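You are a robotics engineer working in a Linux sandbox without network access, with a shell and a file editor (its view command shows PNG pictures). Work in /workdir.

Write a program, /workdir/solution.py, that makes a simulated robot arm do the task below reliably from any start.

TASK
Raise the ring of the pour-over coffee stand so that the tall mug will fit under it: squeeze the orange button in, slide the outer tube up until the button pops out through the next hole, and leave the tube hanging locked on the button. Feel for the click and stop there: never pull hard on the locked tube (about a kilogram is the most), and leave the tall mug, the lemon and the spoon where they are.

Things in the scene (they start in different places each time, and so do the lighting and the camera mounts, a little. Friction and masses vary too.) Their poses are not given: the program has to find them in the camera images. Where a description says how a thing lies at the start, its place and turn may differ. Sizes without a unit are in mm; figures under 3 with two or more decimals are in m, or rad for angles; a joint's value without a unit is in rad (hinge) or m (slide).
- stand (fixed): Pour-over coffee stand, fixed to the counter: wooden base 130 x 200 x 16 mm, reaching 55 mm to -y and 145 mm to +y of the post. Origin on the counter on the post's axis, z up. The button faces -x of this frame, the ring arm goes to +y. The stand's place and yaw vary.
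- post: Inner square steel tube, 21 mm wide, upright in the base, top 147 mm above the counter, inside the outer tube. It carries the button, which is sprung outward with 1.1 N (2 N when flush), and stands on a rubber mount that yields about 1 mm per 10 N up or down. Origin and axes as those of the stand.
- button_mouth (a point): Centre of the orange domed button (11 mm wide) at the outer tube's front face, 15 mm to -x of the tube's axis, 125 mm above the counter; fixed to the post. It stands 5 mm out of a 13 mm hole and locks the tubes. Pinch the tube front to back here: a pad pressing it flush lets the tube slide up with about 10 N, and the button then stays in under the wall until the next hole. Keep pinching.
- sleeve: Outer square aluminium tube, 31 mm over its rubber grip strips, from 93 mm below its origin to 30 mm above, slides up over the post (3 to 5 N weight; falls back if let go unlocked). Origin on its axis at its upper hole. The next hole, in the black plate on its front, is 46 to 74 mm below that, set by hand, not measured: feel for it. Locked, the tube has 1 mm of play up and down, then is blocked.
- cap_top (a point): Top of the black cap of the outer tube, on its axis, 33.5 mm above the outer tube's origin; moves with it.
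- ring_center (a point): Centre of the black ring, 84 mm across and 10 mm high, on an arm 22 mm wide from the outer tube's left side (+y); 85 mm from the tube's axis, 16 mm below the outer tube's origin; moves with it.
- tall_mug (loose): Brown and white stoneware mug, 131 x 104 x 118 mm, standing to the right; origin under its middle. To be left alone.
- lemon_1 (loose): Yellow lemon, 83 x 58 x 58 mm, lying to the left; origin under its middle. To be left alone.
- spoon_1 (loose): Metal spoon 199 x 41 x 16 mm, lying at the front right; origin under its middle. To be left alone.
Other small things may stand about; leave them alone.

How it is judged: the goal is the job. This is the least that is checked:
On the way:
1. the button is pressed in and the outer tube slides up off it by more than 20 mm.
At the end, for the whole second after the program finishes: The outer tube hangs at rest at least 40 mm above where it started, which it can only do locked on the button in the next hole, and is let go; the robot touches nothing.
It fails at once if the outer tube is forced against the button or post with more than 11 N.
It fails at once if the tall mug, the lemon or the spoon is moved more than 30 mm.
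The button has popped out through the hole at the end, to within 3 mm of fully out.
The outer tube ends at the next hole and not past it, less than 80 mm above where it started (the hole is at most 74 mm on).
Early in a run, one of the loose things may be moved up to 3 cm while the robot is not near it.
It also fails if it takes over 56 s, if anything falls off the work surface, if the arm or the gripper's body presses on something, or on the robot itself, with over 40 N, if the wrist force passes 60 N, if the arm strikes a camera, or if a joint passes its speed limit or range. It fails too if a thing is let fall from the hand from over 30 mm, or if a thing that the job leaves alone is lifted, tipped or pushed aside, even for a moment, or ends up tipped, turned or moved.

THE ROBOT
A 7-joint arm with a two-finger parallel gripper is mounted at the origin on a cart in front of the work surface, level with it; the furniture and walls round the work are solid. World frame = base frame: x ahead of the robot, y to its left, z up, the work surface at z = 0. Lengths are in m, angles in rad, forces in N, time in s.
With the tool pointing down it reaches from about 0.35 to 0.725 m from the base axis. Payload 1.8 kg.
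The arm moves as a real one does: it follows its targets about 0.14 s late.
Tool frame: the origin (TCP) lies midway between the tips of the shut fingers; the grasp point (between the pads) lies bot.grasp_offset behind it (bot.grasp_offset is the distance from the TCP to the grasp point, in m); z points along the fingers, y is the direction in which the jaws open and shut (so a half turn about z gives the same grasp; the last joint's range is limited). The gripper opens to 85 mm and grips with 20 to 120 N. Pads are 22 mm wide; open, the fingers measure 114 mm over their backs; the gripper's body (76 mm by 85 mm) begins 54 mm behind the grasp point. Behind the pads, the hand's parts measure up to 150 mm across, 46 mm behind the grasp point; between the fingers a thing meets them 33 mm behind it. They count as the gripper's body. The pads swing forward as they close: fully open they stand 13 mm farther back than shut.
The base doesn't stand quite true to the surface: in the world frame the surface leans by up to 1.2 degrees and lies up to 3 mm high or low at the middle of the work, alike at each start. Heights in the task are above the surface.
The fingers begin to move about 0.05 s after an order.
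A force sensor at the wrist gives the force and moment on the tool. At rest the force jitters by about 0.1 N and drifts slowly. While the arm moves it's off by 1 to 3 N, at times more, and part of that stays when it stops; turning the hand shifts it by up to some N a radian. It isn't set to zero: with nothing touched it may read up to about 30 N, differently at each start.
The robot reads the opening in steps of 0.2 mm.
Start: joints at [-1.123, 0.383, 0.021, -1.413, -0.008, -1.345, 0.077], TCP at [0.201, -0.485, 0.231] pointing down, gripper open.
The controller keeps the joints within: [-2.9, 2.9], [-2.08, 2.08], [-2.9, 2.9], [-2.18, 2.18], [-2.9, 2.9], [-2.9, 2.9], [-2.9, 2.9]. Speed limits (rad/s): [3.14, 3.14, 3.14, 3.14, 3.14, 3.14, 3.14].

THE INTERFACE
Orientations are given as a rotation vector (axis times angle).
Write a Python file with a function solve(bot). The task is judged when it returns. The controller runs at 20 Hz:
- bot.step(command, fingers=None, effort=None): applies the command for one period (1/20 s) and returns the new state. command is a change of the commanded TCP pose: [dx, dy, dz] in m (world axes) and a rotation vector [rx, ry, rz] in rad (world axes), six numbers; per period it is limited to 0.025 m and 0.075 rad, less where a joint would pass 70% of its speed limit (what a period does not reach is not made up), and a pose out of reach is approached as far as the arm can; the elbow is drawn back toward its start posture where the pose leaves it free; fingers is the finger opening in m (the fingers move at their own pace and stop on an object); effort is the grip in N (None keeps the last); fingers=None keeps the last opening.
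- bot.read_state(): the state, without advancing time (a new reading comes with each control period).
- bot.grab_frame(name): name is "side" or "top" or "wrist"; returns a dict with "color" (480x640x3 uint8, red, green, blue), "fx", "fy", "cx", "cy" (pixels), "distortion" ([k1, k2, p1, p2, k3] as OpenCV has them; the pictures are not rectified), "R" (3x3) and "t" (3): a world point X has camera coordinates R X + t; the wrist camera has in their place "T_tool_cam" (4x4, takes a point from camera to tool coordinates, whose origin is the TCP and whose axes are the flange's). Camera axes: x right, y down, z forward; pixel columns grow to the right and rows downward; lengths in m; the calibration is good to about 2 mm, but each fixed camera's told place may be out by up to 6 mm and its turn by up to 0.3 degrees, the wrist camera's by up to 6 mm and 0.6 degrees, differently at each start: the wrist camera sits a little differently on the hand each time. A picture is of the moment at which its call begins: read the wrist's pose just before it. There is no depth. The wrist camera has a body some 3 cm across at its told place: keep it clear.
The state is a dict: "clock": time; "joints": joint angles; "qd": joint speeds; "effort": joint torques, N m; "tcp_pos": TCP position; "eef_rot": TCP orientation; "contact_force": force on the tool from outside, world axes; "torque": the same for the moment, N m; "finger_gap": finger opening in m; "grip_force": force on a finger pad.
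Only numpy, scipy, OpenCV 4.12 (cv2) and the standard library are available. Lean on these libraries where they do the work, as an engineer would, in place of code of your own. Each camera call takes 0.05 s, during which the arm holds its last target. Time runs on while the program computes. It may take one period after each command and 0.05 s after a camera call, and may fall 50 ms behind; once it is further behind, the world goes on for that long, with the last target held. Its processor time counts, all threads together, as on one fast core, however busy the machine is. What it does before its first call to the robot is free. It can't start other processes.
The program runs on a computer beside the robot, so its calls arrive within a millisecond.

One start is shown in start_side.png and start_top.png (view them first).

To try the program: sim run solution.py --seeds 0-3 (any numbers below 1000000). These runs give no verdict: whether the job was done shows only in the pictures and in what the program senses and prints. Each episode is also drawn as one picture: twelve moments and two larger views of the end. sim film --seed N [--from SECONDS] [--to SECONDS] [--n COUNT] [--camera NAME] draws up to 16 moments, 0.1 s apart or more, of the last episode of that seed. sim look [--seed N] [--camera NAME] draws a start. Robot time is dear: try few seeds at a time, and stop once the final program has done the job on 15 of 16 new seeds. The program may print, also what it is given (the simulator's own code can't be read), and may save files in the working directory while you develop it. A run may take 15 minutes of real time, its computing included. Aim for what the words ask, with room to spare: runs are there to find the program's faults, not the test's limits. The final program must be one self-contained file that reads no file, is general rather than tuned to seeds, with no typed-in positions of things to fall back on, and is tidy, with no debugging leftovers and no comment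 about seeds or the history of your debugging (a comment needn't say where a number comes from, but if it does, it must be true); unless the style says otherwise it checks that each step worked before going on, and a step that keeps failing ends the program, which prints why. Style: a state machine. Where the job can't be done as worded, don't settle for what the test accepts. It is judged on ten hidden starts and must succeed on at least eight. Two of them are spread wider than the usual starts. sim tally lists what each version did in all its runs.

View /workdir/start_side.png

View /workdir/start_top.png

```bash
cd /workdir; ls -la; sim --help; nproc; python3 -V
```

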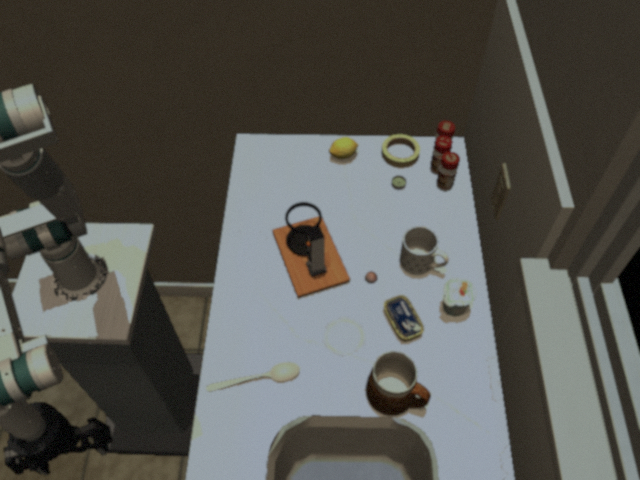

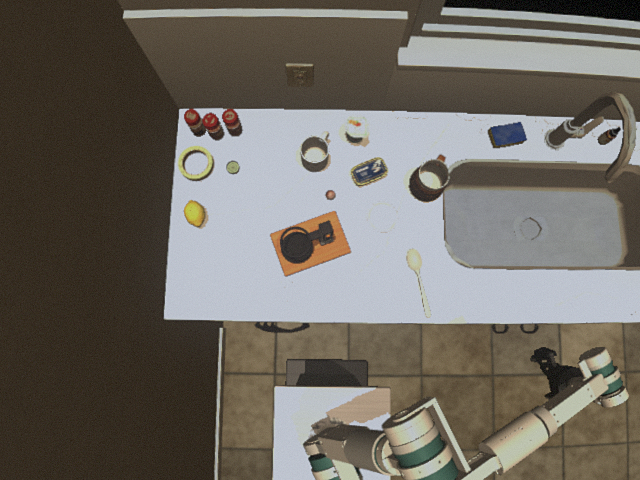

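```text
total 984
drwxr-xr-x  3 agent agent   4096 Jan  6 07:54 .
drwxr-xr-x 23 root  root    4096 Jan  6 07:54 ..
drwxr-xr-x  2 agent agent   4096 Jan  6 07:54 pics
-rw-r--r--  1 agent agent 464978 Jan  1  1970 start_side.png
-rw-r--r--  1 agent agent 525784 Jan  1  1970 start_top.png
usage: sim [-h] {run,look,film,tally} ...

positional arguments:
  {run,look,film,tally}

options:
  -h, --help            show this help message and exit
4
Python 3.13.15
```

```bash
cd /workdir; for c in run look film tally; do sim $c --help; done; ls pics; sim tally; python3 -c "import cv2,scipy,numpy;print(cv2.__version__,scipy.__version__,numpy.__version__)"; python3 -c "import matplotlib"
```

```text
usage: sim run [-h] [--seeds SEEDS] [--film] program

positional arguments:
  program

options:
  -h, --help     show this help message and exit
  --seeds SEEDS
  --film
usage: sim look [-h] [--seed SEED] [--camera CAMERA]

options:
  -h, --help       show this help message and exit
  --seed SEED
  --camera CAMERA
usage: sim film [-h] [--seed SEED] [--from START] [--to STOP] [--n N]
                [--camera CAMERA]

options:
  -h, --help       show this help message and exit
  --seed SEED
  --from START
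  --to STOP
  --n N
  --camera CAMERA
usage: sim tally [-h] [program]

positional arguments:
  program

options:
  -h, --help  show this help message and exit
no runs yet
4.12.0 1.16.1 2.3.5
Traceback (most recent call last):
  File "<string>", line 1, in <module>
    import matplotlib
ModuleNotFoundError: No module named 'matplotlib'
```

```bash
cd /workdir; mkdir -p d; cat > probe0.py <<'E'
import numpy as np, pickle
def solve(bot):
    s=bot.read_state(); print(s, bot.grasp_offset, [a for a in dir(bot) if a[0]!='_'])
    out={}
    for n in ('side','top','wrist'):
        f=bot.grab_frame(n); out[n]=f
        print(n,{k:v for k,v in f.items() if k!='color'})
    import time
    pickle.dump((s,out),open('d/p0_%d.pkl'%(time.time()*1000),'wb'))
E
sim run probe0.py --seeds 0; for s in 1 2 3 4 5 6; do sim look --seed $s --camera top; done; sim look --seed 1 --camera wrist;sim look --seed 1; ls pics d
```

```text
seed 0: ran (1.45 s)
  peaks (forces smoothed over 0.04 s; joint_speed as a share of its limit): {'wrist_N': 0.46, 'joint_speed': 0.01}
  printed:
    {'clock': 0.0, 'joints': array([-1.12001662,  0.3833096 ,  0.02578925, -1.41736416,  0.00351202,
           -1.34231331,  0.07913925]), 'qd': array([-5.76980929e-03,  1.74193980e-03,  3.65300503e-05,  3.48186252e-04,
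            1.33515808e-02, -1.92407379e-03,  5.47365720e-04]), 'effort': array([-4.46518703e-01, -2.26591694e+01, -1.01386105e+00,  7.37232934e+00,
           -3.94037995e-01, -4.62344380e-02,  8.83281826e-03]), 'tcp_pos': array([ 0.20726487, -0.48150936,  0.22931515]), 'eef_rot': array([-2.60423848,  1.73551298, -0.00820257]), 'contact_force': array([  3.75153591,   7.25582544, -12.15640161]), 'torque': array([ 0.230262  , -0.00690347,  0.06481176]), 'grip_force': 0.0, 'finger_gap': 0.085329} 0.0187 ['IKError', 'grab_frame', 'grasp_offset', 'read_state', 'step']
    side {'fx': 602.5206949253376, 'fy': 602.5206949253376, 'cx': 320.1503113249725, 'cy': 235.23398937454593, 'distortion': array([-0.05668658,  0.        ,  0.        ,  0.        ,  0.        ]), 'R': array([[ 0.99978567,  0.02065294,  0.00143951],
           [ 0.01772102, -0.81775683, -0.575291  ],
           [-0.01070428,  0.57519321, -0.81794755]]), 't': array([-0.56264772,  0.09136282,  1.38311835])}
    top {'fx': 494.3944404222365, 'fy': 494.3944404222365, 'cx': 320.23061505171853, 'cy': 231.32290448502795, 'distortion': array([-0.11654715,  0.        ,  0.        ,  0.        ,  0.        ]), 'R': array([[-0.00448593, -0.9999525 ,  0.00865291],
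           [-0.97466434,  0.00243709, -0.2236593 ],
           [ 0.22362759, -0.009437  , -0.97462898]]), 't': array([0.06988502, 0.59401953, 1.29743348])}
    wrist {'fx': 469.1324840687169, 'fy': 469.1324840687169, 'cx': 315.2291413886512, 'cy': 245.1117897916434, 'distortion': array([-0.10830795,  0.        ,  0.        ,  0.        ,  0.        ]), 'T_tool_cam': array([[ 1.42588483e-04, -9.62201808e-01, -2.72337403e-01,
             6.98661612e-02],
           [ 9.99999990e-01,  1.32874133e-04,  5.41121037e-05,
            -1.37934888e-02],
           [-1.58801676e-05, -2.72337408e-01,  9.62201817e-01,
            -1.41885397e-01],
           [ 0.00000000e+00,  0.00000000e+00,  0.00000000e+00,
             1.00000000e+00]])}
1 run
picture: /workdir/pics/look_1.png
picture: /workdir/pics/look_2.png
picture: /workdir/pics/look_3.png
picture: /workdir/pics/look_4.png
picture: /workdir/pics/look_5.png
picture: /workdir/pics/look_6.png
picture: /workdir/pics/look_7.png
picture: /workdir/pics/look_8.png
d:
p0_1799222183496.pkl

pics:
look_1.png
look_2.png
look_3.png
look_4.png
look_5.png
look_6.png
look_7.png
look_8.png
```

```bash
cd /workdir; python3 -c "
import cv2,numpy as np
im=[cv2.imread(f'pics/look_{i}.png') for i in range(1,9)]
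print([i.shape for i in im])
im=[cv2.resize(i,(640,480)) for i in im]
cv2.imwrite('d/m.png',np.vstack([np.hstack(im[:3]),np.hstack(im[3:6])]))
"
```

View /workdir/d/m.png

View /workdir/pics/look_7.png

```text
[(480, 640, 3), (480, 640, 3), (480, 640, 3), (480, 640, 3), (480, 640, 3), (480, 640, 3), (480, 640, 3), (480, 640, 3)]
```

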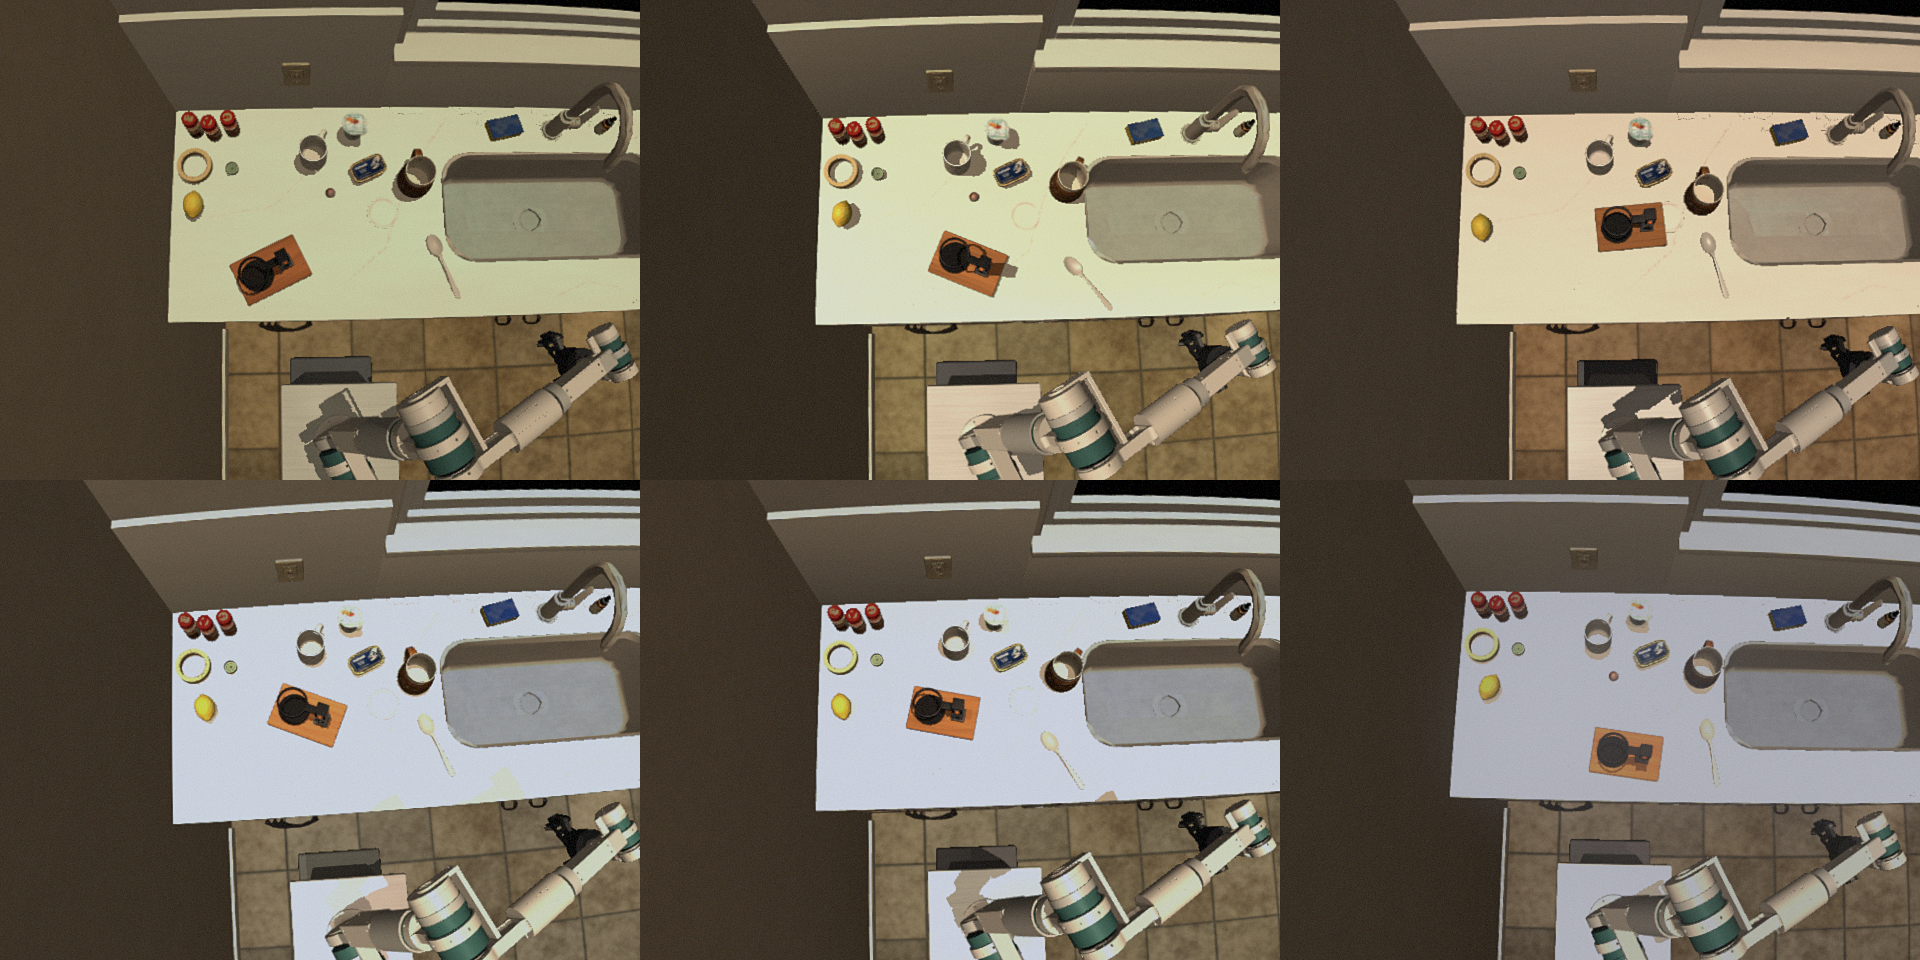

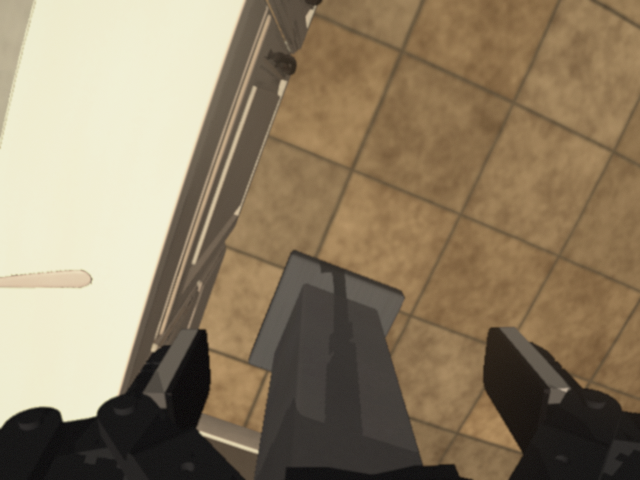

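```bash
cd /workdir; cat > probe1.py <<'E'
import numpy as np, pickle, cv2, time
from scipy.spatial.transform import Rotation as Rot
def K(f): return np.array([[f['fx'],0,f['cx']],[0,f['fy'],f['cy']],[0,0,1]])
def coarse(f):
    hsv=cv2.cvtColor(cv2.GaussianBlur(f['color'],(3,3),0),cv2.COLOR_RGB2HSV)
    m=cv2.inRange(hsv,(4,110,100),(20,255,255))
    m=cv2.morphologyEx(m,cv2.MORPH_CLOSE,np.ones((5,5)))
    best=None
    for c in cv2.findContours(m,cv2.RETR_EXTERNAL,cv2.CHAIN_APPROX_NONE)[0]:
        if len(c)<50: continue
        n=cv2.undistortPoints(c.astype(float),K(f),f['distortion'])[:,0]
        d=np.c_[n,np.ones(len(n))]@f['R']; o=-f['R'].T@f['t']
        p=o+d*((0.016-o[2])/d[:,2:])
        ctr,(w,h),a=cv2.minAreaRect(p[:,:2].astype('f4'))
        if w>h: w,h,a=h,w,a+90
        e=abs(w-.13)+abs(h-.2)
        if best is None or e<best[0]: best=(e,np.array(ctr),np.radians((a+90)%180-90))
    print(best)
    e,c,y=best
    return c-0.045*np.array([-np.sin(y),np.cos(y)]),y
def down(a): return Rot.from_euler('z',a)*Rot.from_euler('x',np.pi)
def solve(bot):
    s=bot.read_state(); out=[]
    top=bot.grab_frame('top'); side=bot.grab_frame('side')
    c,y=coarse(top)
    cp=s['tcp_pos'].copy(); cr=Rot.from_rotvec(s['eef_rot'])
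    log=[]
    def move(p,R,fing=None):
        nonlocal cp,cr
        dp=p-cp; dr=(R*cr.inv()).as_rotvec()
        n=int(np.ceil(1.5*max(np.linalg.norm(dp)/.02,np.linalg.norm(dr)/.07,4)))
        u=np.linspace(0,1,n+1); u=np.diff(u*u*(3-2*u))
        for k in u: log.append(bot.step(np.r_[dp*k,dr*k],fing))
        cp=p;cr=R
        for k in range(10): log.append(bot.step(np.zeros(6)))
        s=log[-1]
        print(round(s['clock'],2),'err',np.round((s['tcp_pos']-p)*1e3,2),np.round(np.degrees((Rot.from_rotvec(s['eef_rot'])*R.inv()).as_rotvec()),2),np.round(s['joints'],2),np.round(s['contact_force'],1))
        out.append((bot.read_state(),bot.grab_frame('wrist')))
    S=Rot.from_euler('z',y); o=np.r_[c,0]
    move(o+S.apply([0,0,.30]),down(y-np.pi/2))
    move(o+S.apply([0,0,.22]),down(y-np.pi/2))
    move(o+S.apply([0,0,.22]),down(y))
    move(o+S.apply([0,0,.22]),down(y+np.pi/2))
    move(o+S.apply([-.08,0,.22]),down(y+np.pi/2))
    move(o+S.apply([-.08,0,.18]),Rot.from_rotvec(S.apply([0,-.5,0]))*down(y+np.pi/2))
    move(o+S.apply([0,0,.19]),down(y+np.pi/2))
    move(o+S.apply([0,0,.19]),down(y+np.pi/2),0.045)
    move(o+S.apply([0,0,.19]),down(y+np.pi/2),0.0)
    pickle.dump((top,side,out,log),open('d/p1_%d.pkl'%(time.time()*1000),'wb'))
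E
sim run probe1.py --seeds 1; python3 -c "
import cv2,numpy as np,pickle,glob
t,s,o,l=pickle.load(open(sorted(glob.glob('d/p1_*'))[-1],'rb'))
im=[f['color'][...,::-1] for _,f in o]
cv2.imwrite('d/m.png',np.vstack([np.hstack(im[i:i+3]) for i in (0,3,6)]))
"
```

View /workdir/d/m.png

```text
seed 1: ran (14.7 s)
  peaks (forces smoothed over 0.04 s; joint_speed as a share of its limit): {'wrist_N': 2.62, 'joint_speed': 0.57}
  printed:
    (0.006841005682945267, array([0.46363381, 0.1924946 ]), np.float64(0.44953550002438186))
    3.25 err [-6.28 -4.66  1.87] [-0.36  0.67 -0.37] [ 0.1   0.27  0.37 -1.38 -0.1  -1.52  1.59] [ 1.7 -6.2 -3.6]
    4.1 err [-5.95 -3.46  2.52] [-0.43  0.55 -0.14] [ 0.18  0.31  0.26 -1.54 -0.08 -1.31  1.58] [ 1.3 -6.8 -3.4]
    6.35 err [-7.27 -3.96  1.01] [-0.68 -0.3  -0.01] [ 0.18  0.3   0.27 -1.56 -0.09 -1.29  0.01] [ 1.4 -6.1 -3.5]
    8.6 err [-7.56 -3.95  2.1 ] [ 0.39 -0.54 -0.12] [ 0.17  0.29  0.27 -1.57 -0.08 -1.28 -1.57] [ 0.4 -5.6 -3.3]
    9.45 err [-6.56  0.61  1.94] [ 0.54 -0.59  0.36] [ 0.22  0.13  0.16 -1.77 -0.02 -1.23 -1.64] [ 0.6 -5.7 -3. ]
    10.55 err [-6.11 -5.01  4.33] [ 0.1   0.29 -0.27] [ 0.54 -0.05 -0.22 -2.18  0.1  -0.52 -1.77] [ 0.6 -6.1 -3.3]
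    11.65 err [-6.91 -2.07  2.57] [ 0.09  0.39 -0.06] [ 0.45  0.38 -0.1  -1.54  0.04 -1.23 -1.68] [ 0.6 -5.9 -3.3]
    12.5 err [-5.29 -2.6   4.35] [ 0.09  0.21 -0.17] [ 0.43  0.37 -0.08 -1.54  0.03 -1.23 -1.67] [ 0.5 -5.7 -3. ]
    13.35 err [-6.6  -3.11  3.47] [ 0.03  0.38 -0.17] [ 0.42  0.37 -0.06 -1.55  0.03 -1.23 -1.66] [ 0.7 -5.7 -3. ]
seed 1 drawn, picture: /workdir/pics/film_2_1.png
1 run
```

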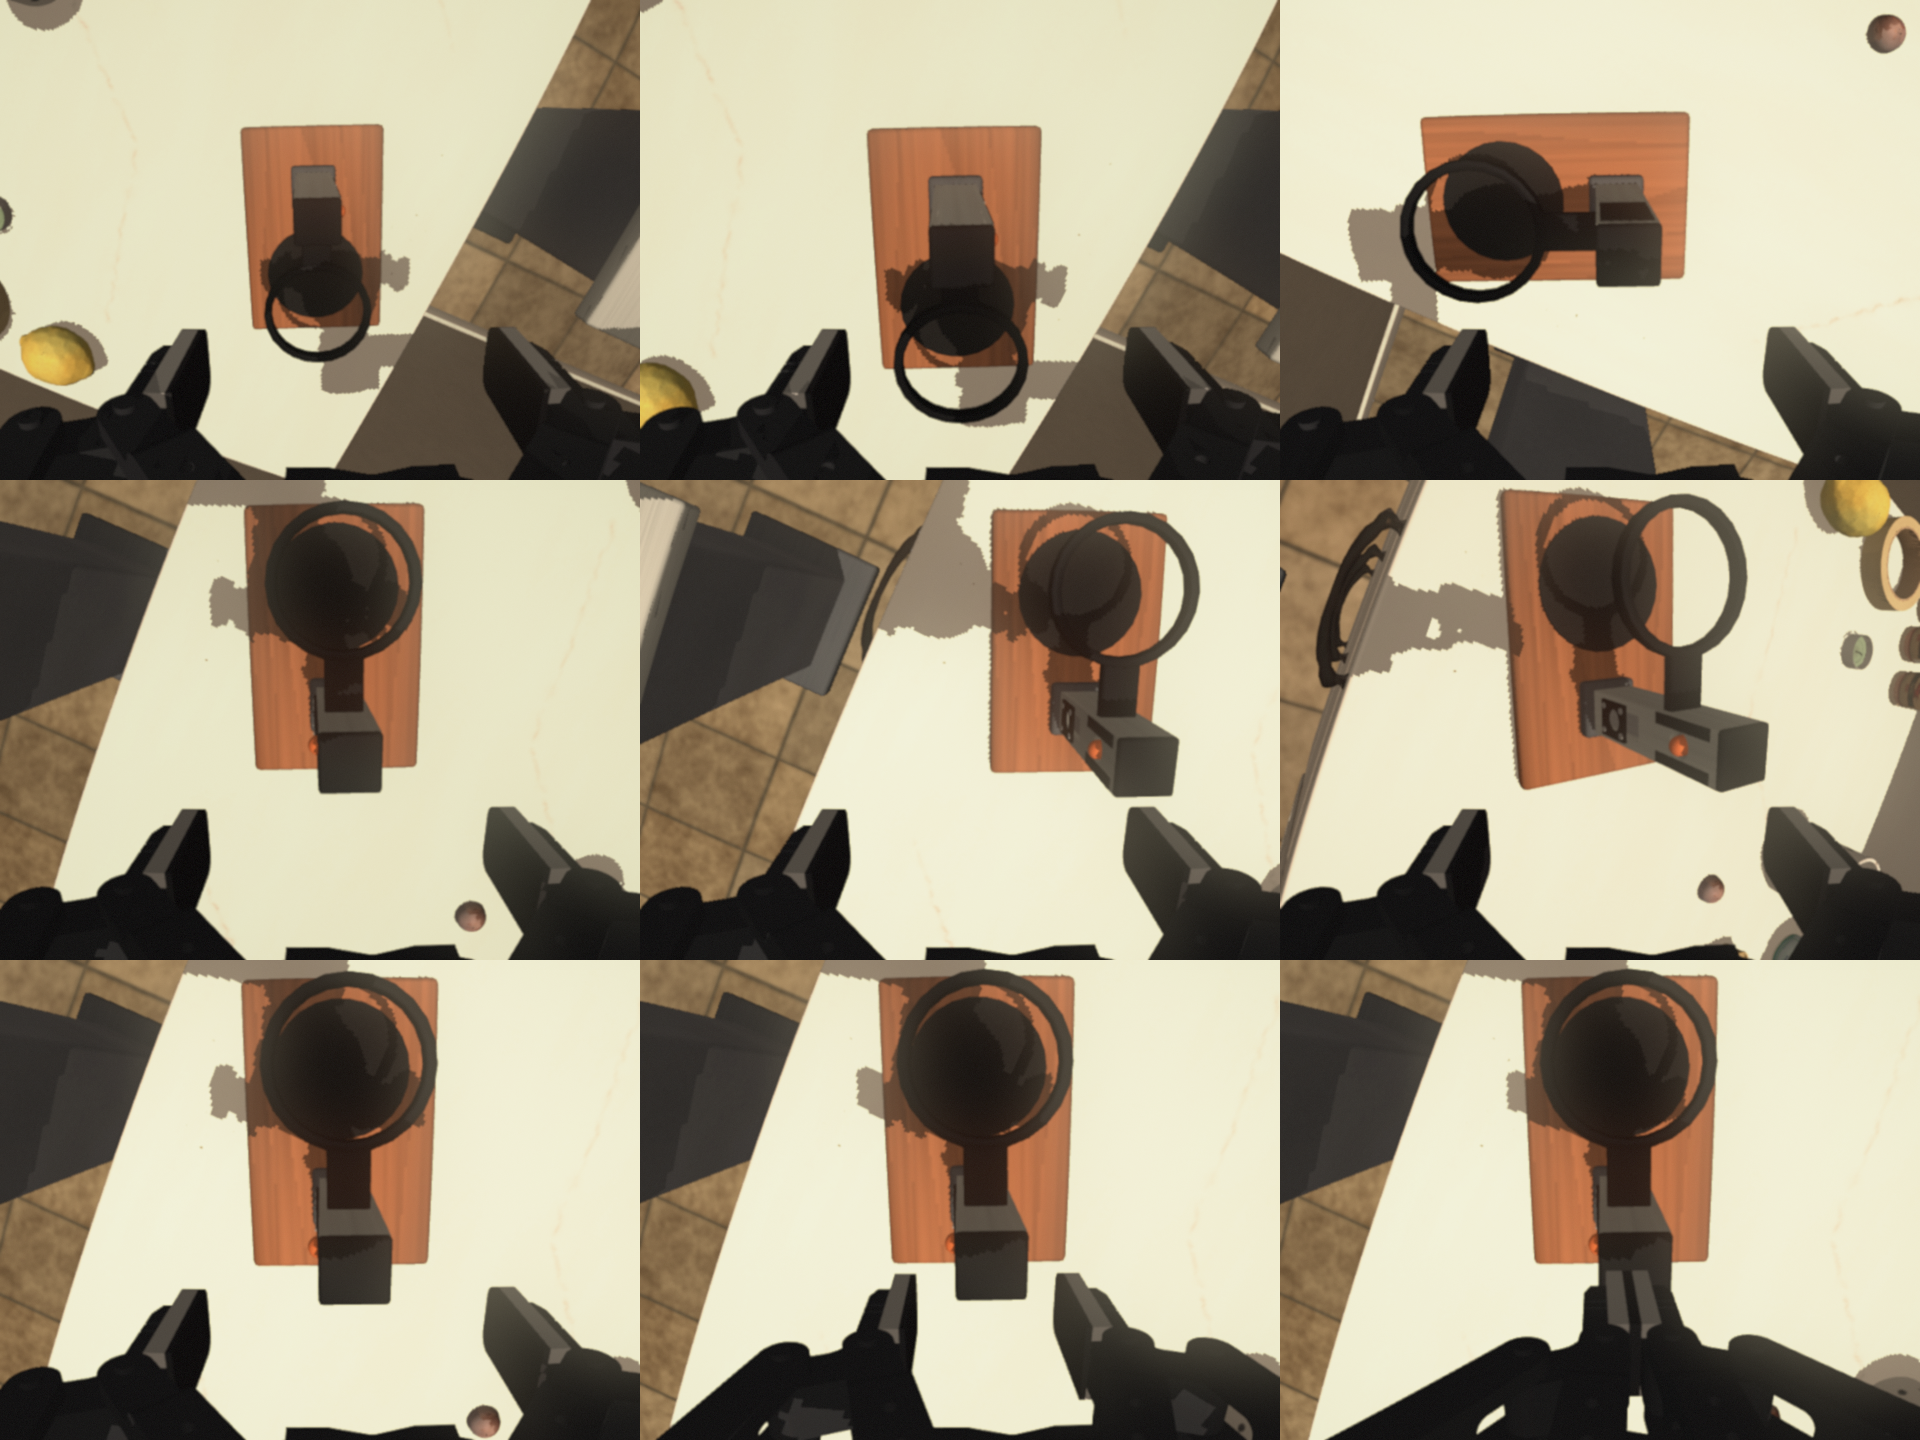

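```bash
cd /workdir; cat > plot.py <<'E'
import numpy as np,cv2
def plot(t,series,path='d/p.png',W=1500,H=230):
    ims=[]
    for name,Y in series:
        Y=np.asarray(Y,float); Y=Y.reshape(len(Y),-1)
        im=np.full((H,W,3),255,np.uint8); lo,hi=Y.min(),Y.max(); hi+=1e-9
        X=60+(t-t[0])/(t[-1]-t[0])*(W-70)
        for s in range(int(np.ceil(t[0])),int(t[-1])+1):
            x=int(60+(s-t[0])/(t[-1]-t[0])*(W-70)); cv2.line(im,(x,0),(x,H),(230,230,230)); cv2.putText(im,str(s),(x,H-2),0,.35,(0,0,0))
        for v in np.linspace(lo,hi,6):
            y=int(H-15-(v-lo)/(hi-lo)*(H-30)); cv2.line(im,(60,y),(W,y),(230,230,230)); cv2.putText(im,'%.2f'%v,(0,y),0,.4,(0,0,0))
        for k in range(Y.shape[1]):
            cv2.polylines(im,[np.c_[X,H-15-(Y[:,k]-lo)/(hi-lo)*(H-30)].astype(np.int32)],False,[(0,0,220),(0,160,0),(220,0,0),(0,0,0),(200,0,200),(0,180,180),(180,180,0)][k],1,cv2.LINE_AA)
        cv2.putText(im,name,(70,14),0,.5,(0,0,0)); ims.append(im)
    cv2.imwrite(path,np.vstack(ims))
E
python3 -c "
import cv2,numpy as np,pickle,glob
from plot import plot
t,s,o,l=pickle.load(open(sorted(glob.glob('d/p1_*'))[-1],'rb'))
g=lambda k:np.array([x[k] for x in l])
T=g('clock');m=T>3
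plot(T[m],[('x',g('tcp_pos')[m,0]*1e3),('y',g('tcp_pos')[m,1]*1e3),('z',g('tcp_pos')[m,2]*1e3),('F',g('contact_force')[m]-g('contact_force')[-1]),('M',g('torque')[m]),('gap',g('finger_gap')[m])])
np.set_printoptions(precision=2,suppress=True,linewidth=200)
for x in l[-50:]: print(round(x['clock'],2),x['tcp_pos']*1e3,x['contact_force'],x['finger_gap']*1e3,x['grip_force'])
cv2.imwrite('d/m.png',cv2.resize(np.hstack([o[5][1]['color'][150:350,250:520,::-1],o[6][1]['color'][160:360,220:490,::-1]]),None,fx=3.4,fy=3.4,interpolation=cv2.INTER_CUBIC))
"
```

View /workdir/d/p.png

View /workdir/d/m.png

```text
10.8 [406.7  115.15 181.27] [-1.71 -5.93 -4.04] 85.32900000000001 0.0
10.85 [412.29 118.17 182.23] [-1.67 -5.64 -2.84] 85.32900000000001 0.0
10.9 [419.75 121.88 183.5 ] [-0.57 -6.02 -2.62] 85.32900000000001 0.0
10.95 [428.61 126.33 185.  ] [ 0.36 -5.43 -1.96] 85.32900000000001 0.0
11.0 [438.11 131.24 186.4 ] [ 0.22 -7.42 -2.61] 85.32900000000001 0.0
11.05 [447.41 137.38 187.62] [-0.1  -6.71 -1.67] 85.32900000000001 0.0
11.1 [455.35 145.7  188.3 ] [ 0.85 -5.02 -2.36] 85.32900000000001 0.0
11.15 [462.48 151.48 188.76] [ 1.29 -5.25 -3.25] 85.32900000000001 0.0
11.2 [468.58 155.48 189.06] [ 1.9  -3.91 -2.58] 85.32900000000001 0.0
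11.25 [471.71 155.56 189.12] [ 1.82 -5.29 -2.92] 85.32900000000001 0.0
11.3 [473.41 155.31 189.4 ] [ 0.69 -4.88 -3.15] 85.32900000000001 0.0
11.35 [474.43 153.34 189.84] [ 1.08 -5.09 -3.68] 85.32900000000001 0.0
11.4 [475.31 151.44 190.84] [ 1.18 -6.5  -3.1 ] 85.32900000000001 0.0
11.45 [475.31 151.85 191.49] [ 0.61 -5.97 -3.23] 85.32900000000001 0.0
11.5 [475.41 151.92 191.97] [ 0.39 -5.54 -3.27] 85.32900000000001 0.0
11.55 [475.88 150.89 192.34] [ 0.66 -5.89 -2.86] 85.32900000000001 0.0
11.6 [476.2  150.04 192.53] [ 0.4  -5.87 -3.1 ] 85.32900000000001 0.0
11.65 [476.28 149.89 192.57] [ 0.6  -5.9  -3.26] 85.32900000000001 0.0
11.75 [476.4  149.62 192.53] [ 0.63 -5.68 -3.21] 85.32900000000001 0.0
11.8 [476.55 149.29 192.55] [ 0.51 -5.92 -3.19] 79.85700000000001 0.0
11.85 [476.6  149.18 192.47] [ 0.45 -6.02 -3.12] 73.188 0.0
11.9 [476.66 149.21 192.43] [ 0.43 -5.69 -3.09] 66.177 0.0
11.95 [476.75 149.17 192.38] [ 0.41 -5.99 -3.16] 58.995000000000005 0.0
12.0 [476.87 149.1  192.36] [ 0.73 -6.22 -3.36] 51.642 0.0
12.05 [476.95 149.11 192.31] [ 0.48 -6.01 -3.27] 45.486000000000004 0.0
12.1 [477.05 149.2  192.43] [ 0.69 -5.69 -3.53] 44.973 0.0
12.15 [477.19 149.18 192.77] [ 0.5  -5.79 -3.37] 44.973 0.0
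12.2 [477.31 149.14 193.07] [ 0.57 -5.66 -3.32] 44.973 0.0
12.25 [477.4  149.19 193.35] [ 0.61 -5.67 -3.15] 44.973 0.0
12.3 [477.51 149.21 193.6 ] [ 0.56 -5.61 -2.96] 44.973 0.0
12.35 [477.59 149.28 193.85] [ 0.68 -6.   -3.14] 44.973 0.0
12.4 [477.69 149.34 194.01] [ 0.56 -6.06 -3.01] 44.973 0.0
12.45 [477.8  149.34 194.19] [ 0.56 -5.94 -2.92] 44.973 0.0
12.5 [477.89 149.37 194.35] [ 0.49 -5.7  -3.05] 44.973 0.0
12.6 [477.78 149.31 194.36] [ 0.49 -5.82 -2.89] 44.973 0.0
12.65 [477.55 149.21 194.17] [ 0.54 -5.67 -2.91] 39.159 0.0
12.7 [477.3  149.19 193.98] [ 0.41 -5.75 -2.81] 31.806 0.0
12.75 [477.16 149.1  193.86] [ 0.31 -5.92 -3.06] 24.282 0.0
12.8 [477.02 149.05 193.77] [ 0.59 -5.76 -3.04] 16.758000000000003 0.0
12.85 [476.94 149.   193.7 ] [ 0.67 -5.62 -2.99] 9.234000000000002 0.0
12.9 [476.83 148.98 193.62] [ 0.73 -5.63 -3.06] 1.7100000000000002 0.0
12.95 [476.8  148.94 193.59] [ 0.45 -5.66 -2.77] 0.0 0.0
13.0 [476.75 148.92 193.55] [ 0.62 -5.98 -3.05] 0.0 0.0
13.05 [476.71 148.88 193.54] [ 0.43 -5.85 -2.97] 0.0 0.0
13.1 [476.69 148.89 193.52] [ 0.63 -5.91 -3.07] 0.0 0.0
13.15 [476.66 148.88 193.52] [ 0.44 -5.88 -3.09] 0.0 0.0
13.2 [476.62 148.86 193.49] [ 0.48 -6.01 -3.01] 0.0 0.0
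13.25 [476.6  148.88 193.49] [ 0.59 -5.81 -3.03] 0.0 0.0
13.3 [476.59 148.85 193.47] [ 0.46 -5.68 -2.93] 0.0 0.0
13.35 [476.59 148.86 193.47] [ 0.68 -5.69 -3.  ] 0.0 0.0
```

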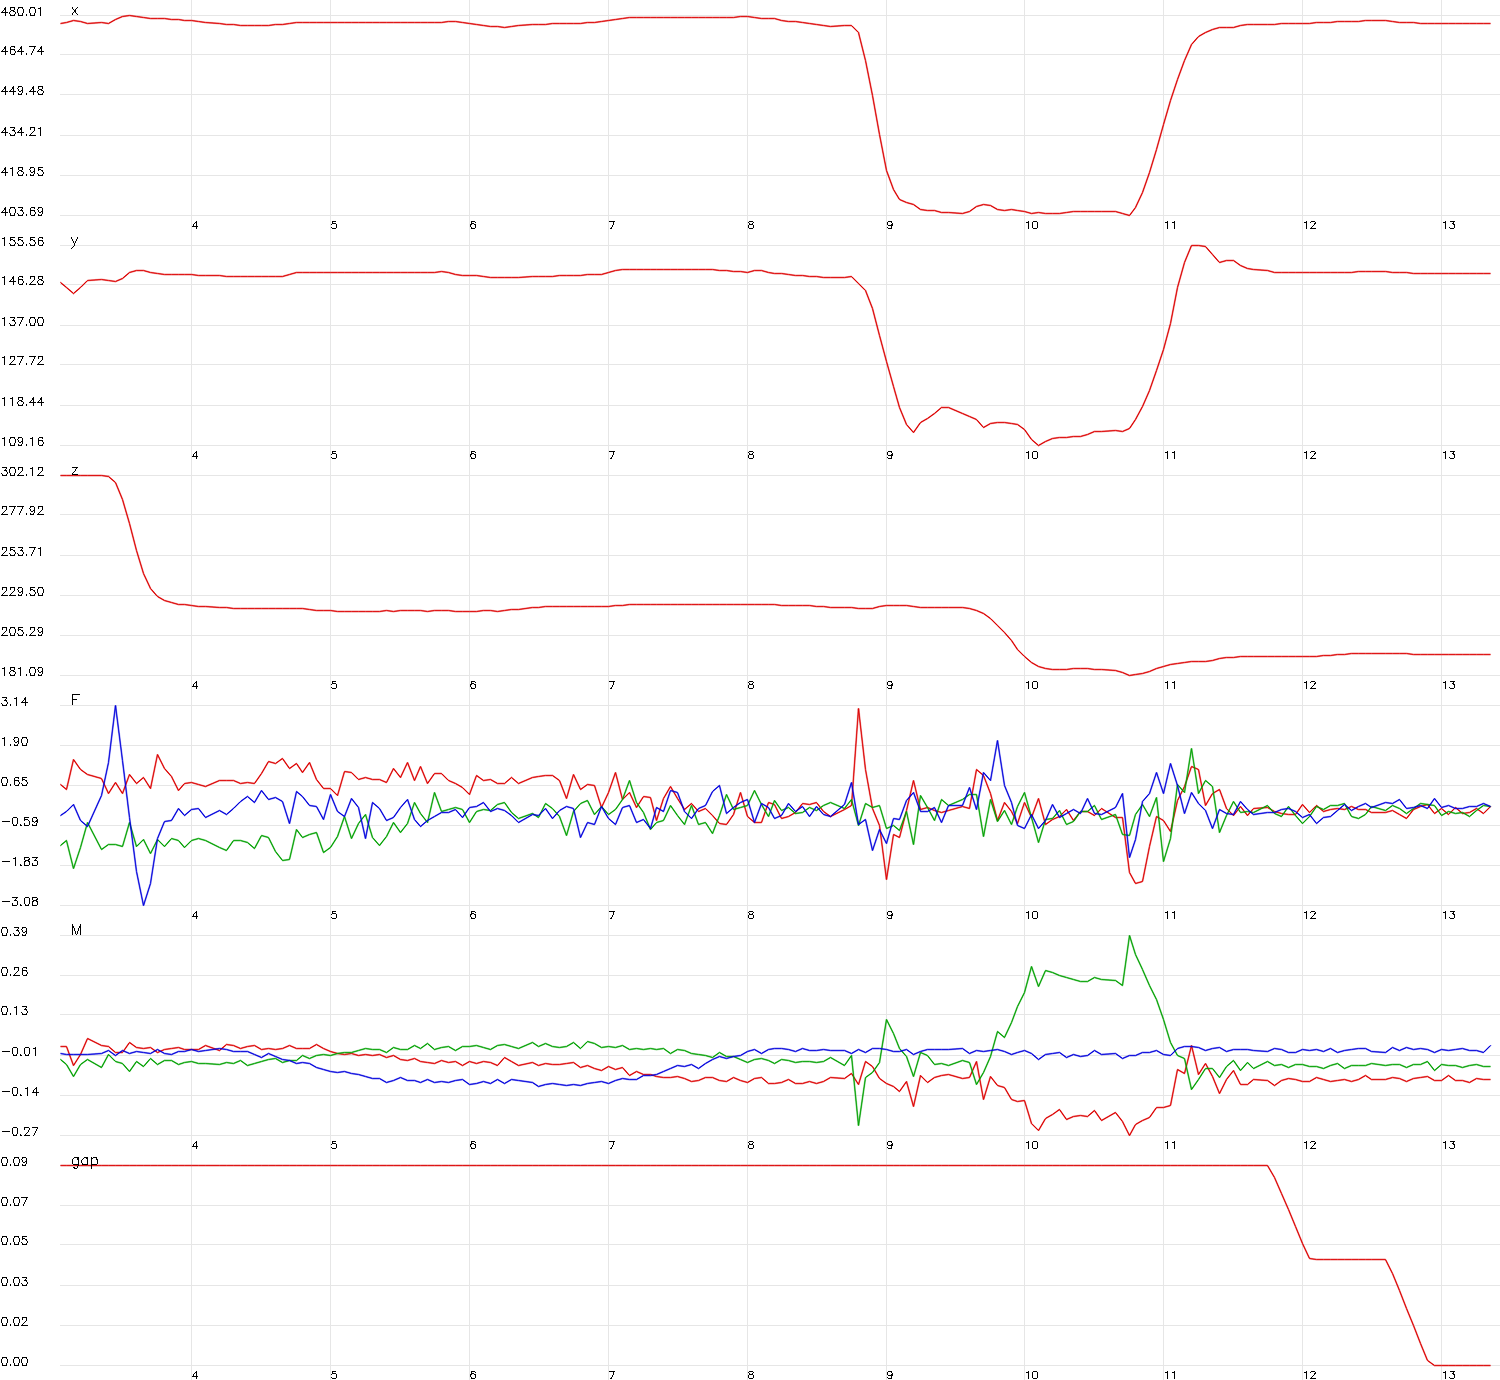

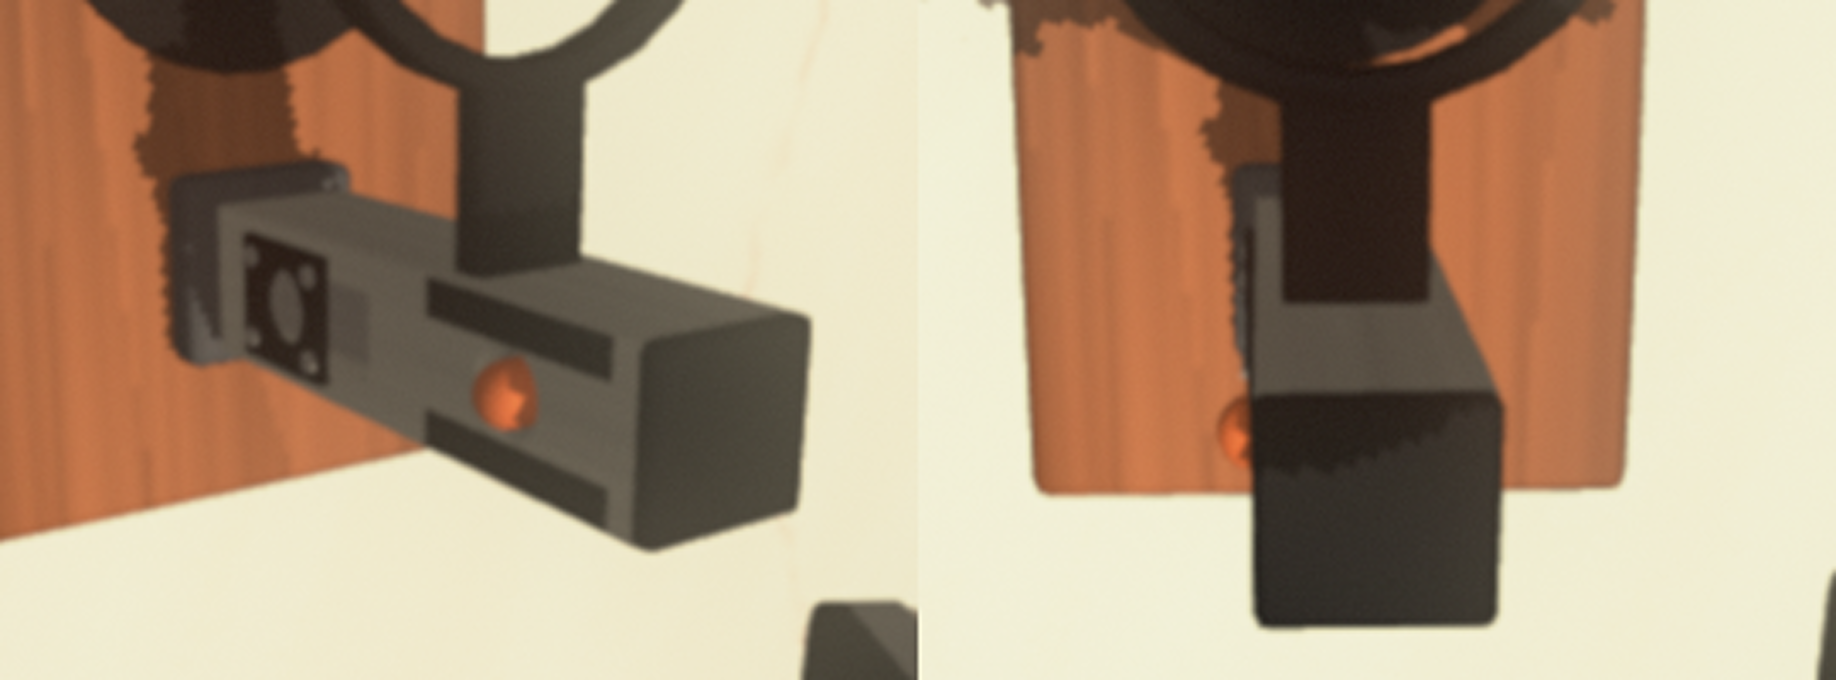

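```bash
cd /workdir; cat > vis.py <<'E'
import cv2, numpy as np, pickle, glob, time
from scipy.spatial.transform import Rotation as Rot
from scipy.optimize import least_squares
from scipy.ndimage import map_coordinates, gaussian_filter1d
from probe1 import coarse,K
np.set_printoptions(precision=2,suppress=True,linewidth=200)
def T(r,t):
    M=np.eye(4);M[:3,:3]=Rot.from_rotvec(r).as_matrix();M[:3,3]=t;return M
def P(v): return T(v[3:6],v[:3])
class View:
    def __init__(s,st,f):
        s.f=f; s.tool=T(st['eef_rot'],st['tcp_pos']); s.K=K(f)
        im=f['color'].astype('f4'); s.im=im
        sm=im[::8,::8].reshape(-1,3); l=sm.sum(1); w=np.median(sm[l>np.percentile(l,75)],0)
        n=im/w; s.red=n[...,0]; s.blue=n[...,2]; s.wood=n[...,0]-n[...,2]
    def cs(s,S,C): return np.linalg.inv(s.tool@s.f['T_tool_cam']@C)@S
    def proj(s,M,p):
        q=p@M[:3,:3].T+M[:3,3]; n=q[:,:2]/q[:,2:]; r=(n*n).sum(1,keepdims=True)
        return n*(1+s.f['distortion'][0]*r)*s.f['fx']+[s.f['cx'],s.f['cy']]
def rect(cx,cy,hx,hy,zt,zb,eye,n):
    pts=[];out=[]
    for nx,ny in((1,0),(-1,0),(0,1),(0,-1)):
        m=np.array([cx+nx*hx,cy+ny*hy]); vis=(eye[:2]-m)@[nx,ny]>0
        z=zb if vis else zt
        if z is None: continue
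        u=np.linspace(-.8,.8,n)[:,None]*[abs(ny)*hx,abs(nx)*hy]
        pts.append(np.c_[m+u,np.full(n,z)]); out.append(np.tile([nx,ny,0],(n,1)))
    return np.vstack(pts),np.vstack(out).astype(float)
def edges(v,M,kind,reach):
    eye=np.linalg.inv(M)[:3,3]
    p,o=rect(0,.045,.065,.1,.016,0.,eye,24) if kind==0 else rect(0,0,.016,.016,.1585,None,eye,12)
    uv=v.proj(M,p); tg=v.proj(M,p+1e-3*np.cross([0,0,1],o))-uv; n=np.c_[tg[:,1],-tg[:,0]]; n/=np.linalg.norm(n,axis=1)[:,None]
    n*=np.sign(((v.proj(M,p+1e-3*o)-uv)*n).sum(1))[:,None]
    s=np.arange(-reach-3,reach+3.01,.5); xy=uv[:,None]+s[None,:,None]*n[:,None]
    g=lambda im:gaussian_filter1d(map_coordinates(im,[xy[...,1],xy[...,0]],order=1,cval=np.nan),2,order=1,axis=1)*2
    if kind==0: sc=np.where(g(v.blue)>0.01,-g(v.wood),0)
    else: sc=g(v.red)
    sc=np.nan_to_num(sc)[:,5:-5]; s=s[5:-5]
    k=sc[:,1:-1].argmax(1)+1; i=np.arange(len(k)); a,b,c=sc[i,k-1],sc[i,k],sc[i,k+1]
    ok=(b>.025)&(b>a)&(b>c)&(a>0)&(c>0)
    d=s[k]+.25*(a-c)/np.minimum(a-2*b+c,-1e-9)
    return p[ok],o[ok],(uv+d[:,None]*n)[ok],n[ok]
def fit(views,S0,draw=False):
    x=np.zeros(15); sig=np.r_[.02,.02,.004,.012,.012,.1,[.003]*3,[.006]*3,.001,.001,.001]
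    for rb,rc in((30,0),(10,0),(5,10),(4,4)):
        obs=[]
        for v in views:
            M=v.cs(S0@P(x),P(x[6:]))
            obs.append([edges(v,M,k,r) for k,r in((0,rb),(1,rc)) if r])
        def res(x,split=False):
            r=[]
            for v,ob in zip(views,obs):
                M=v.cs(S0@P(x),P(x[6:]))
                for k,(p,o,uv,n) in enumerate(ob): r.append(((v.proj(M,p+o*x[12+k]+[0,0,k*x[14]])-uv)*n).sum(1))
            if split: return r
            e=np.concatenate(r); c=max(.5,rb/10)
            return np.r_[np.sign(e)*c*np.sqrt(np.log1p((e/c)**2))/1.5,x/sig]
        x=least_squares(res,x,x_scale=sig,max_nfev=15).x
    r=res(x,True)
    S=S0@P(x)
    print('pos',S[:3,3]*1e3,'btn',(S@[0,0,.125,1])[:3]*1e3,'up',np.degrees(S[:2,2]),'yaw %.2f'%np.degrees(np.arctan2(S[1,0],S[0,0])),'cam',x[6:9]*1e3,np.degrees(x[9:12]),x[12:]*1e3)
    print('   ',[(len(e),round(float(np.median(abs(e))),2)) for e in r])
    if draw:
        ims=[]
        for v,ob in zip(views,obs):
            im=v.f['color'][...,::-1].copy(); M=v.cs(S,P(x[6:]))
            for p,o,uv,n in ob:
                for a,b in zip(uv,v.proj(M,p)):
                    cv2.circle(im,tuple(np.round(a).astype(int)),2,(0,255,0)); im[int(round(b[1])),int(round(b[0]))]=(255,0,0)
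            ims.append(im)
        cv2.imwrite('d/m.png',np.vstack([np.hstack(ims[i:i+3]) for i in (0,3)]))
if __name__=='__main__':
    t,s,o,l=pickle.load(open(sorted(glob.glob('d/p1_*'))[-1],'rb'))
    c,y=coarse(t); S0=T([0,0,y],np.r_[c,0]); print(c,np.degrees(y))
    V=[View(*a) for a in o]
    fit(V[:7],S0,True)
    for ix in([1,3],[1,2,3],[1,3,5],[0,3,4],[0,2,6],[1,5,6],[6]):
        print(ix); t0=time.time(); fit([V[i] for i in ix],S0); print(time.time()-t0)
E
python3 vis.py
```

View /workdir/d/m.png

```text
(0.006841005682945267, array([0.46, 0.19]), np.float64(0.44953550002438186))
[0.48 0.15] 25.756486892700195
pos [487.3  143.85  -4.8 ] btn [485.68 145.01 120.19] up [-0.74  0.53] yaw 25.95 cam [ 4.18 -1.24 -0.79] [ 0.12 -0.04  0.64] [-0.9  -0.66  0.03]
    [(89, 0.25), (21, 0.3), (88, 0.17), (16, 0.3), (80, 0.21), (31, 0.09), (65, 0.25), (24, 0.2), (63, 0.18), (24, 0.39), (55, 0.23), (24, 0.59), (62, 0.27), (36, 0.16)]
[1, 3]
pos [487.34 144.    -3.76] btn [485.74 145.12 121.22] up [-0.73  0.52] yaw 26.62 cam [ 3.32 -1.2  -2.5 ] [ 0.08  0.17 -0.01] [-0.74 -0.56 -0.18]
    [(88, 0.08), (16, 0.12), (65, 0.09), (24, 0.06)]
0.16934823989868164
[1, 2, 3]
pos [487.41 143.94  -3.79] btn [485.8  145.03 121.19] up [-0.74  0.5 ] yaw 26.64 cam [ 3.38 -1.04 -2.46] [ 0.1   0.15 -0.03] [-0.7  -0.57 -0.21]
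    [(89, 0.12), (16, 0.1), (80, 0.16), (31, 0.09), (65, 0.16), (24, 0.07)]
0.20484447479248047
[1, 3, 5]
pos [487.28 144.01  -4.39] btn [485.5  145.56 120.59] up [-0.82  0.71] yaw 26.40 cam [ 3.59 -0.62 -1.81] [0.2  0.11 0.2 ] [-0.73 -0.6   0.18]
    [(88, 0.06), (15, 0.11), (65, 0.11), (24, 0.91), (55, 0.11), (24, 0.24)]
0.2760145664215088
[0, 3, 4]
pos [487.11 143.87  -2.8 ] btn [485.44 145.15 122.18] up [-0.77  0.59] yaw 25.98 cam [ 3.97 -1.25 -2.03] [0.07 0.   0.58] [-1.11 -0.68 -0.46]
    [(88, 0.08), (21, 0.08), (65, 0.22), (24, 0.16), (63, 0.15), (24, 0.4)]
0.33484697341918945
[0, 2, 6]
pos [487.37 143.98  -2.97] btn [485.71 145.16 122.01] up [-0.76  0.54] yaw 26.66 cam [ 3.41 -0.75 -2.07] [ 0.12  0.11 -0.03] [-0.92 -0.67 -0.13]
    [(87, 0.27), (21, 0.18), (80, 0.12), (31, 0.09), (62, 0.2), (36, 0.1)]
0.24771451950073242
[1, 5, 6]
pos [487.39 144.07  -5.1 ] btn [485.66 145.41 119.88] up [-0.79  0.61] yaw 26.47 cam [ 3.53 -1.81 -0.86] [0.05 0.11 0.16] [-0.76 -0.63  0.34]
    [(88, 0.08), (15, 0.13), (54, 0.17), (24, 0.98), (62, 0.17), (36, 0.11)]
0.2563645839691162
[6]
pos [483.96 141.09  -3.76] btn [482.86 142.12 121.23] up [-0.5   0.47] yaw 26.58 cam [ 0.08  0.35 -2.1 ] [ 0.14 -0.05 -0.01] [-0.56 -0.58 -0.24]
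    [(62, 0.11), (36, 0.08)]
0.11828303337097168
```

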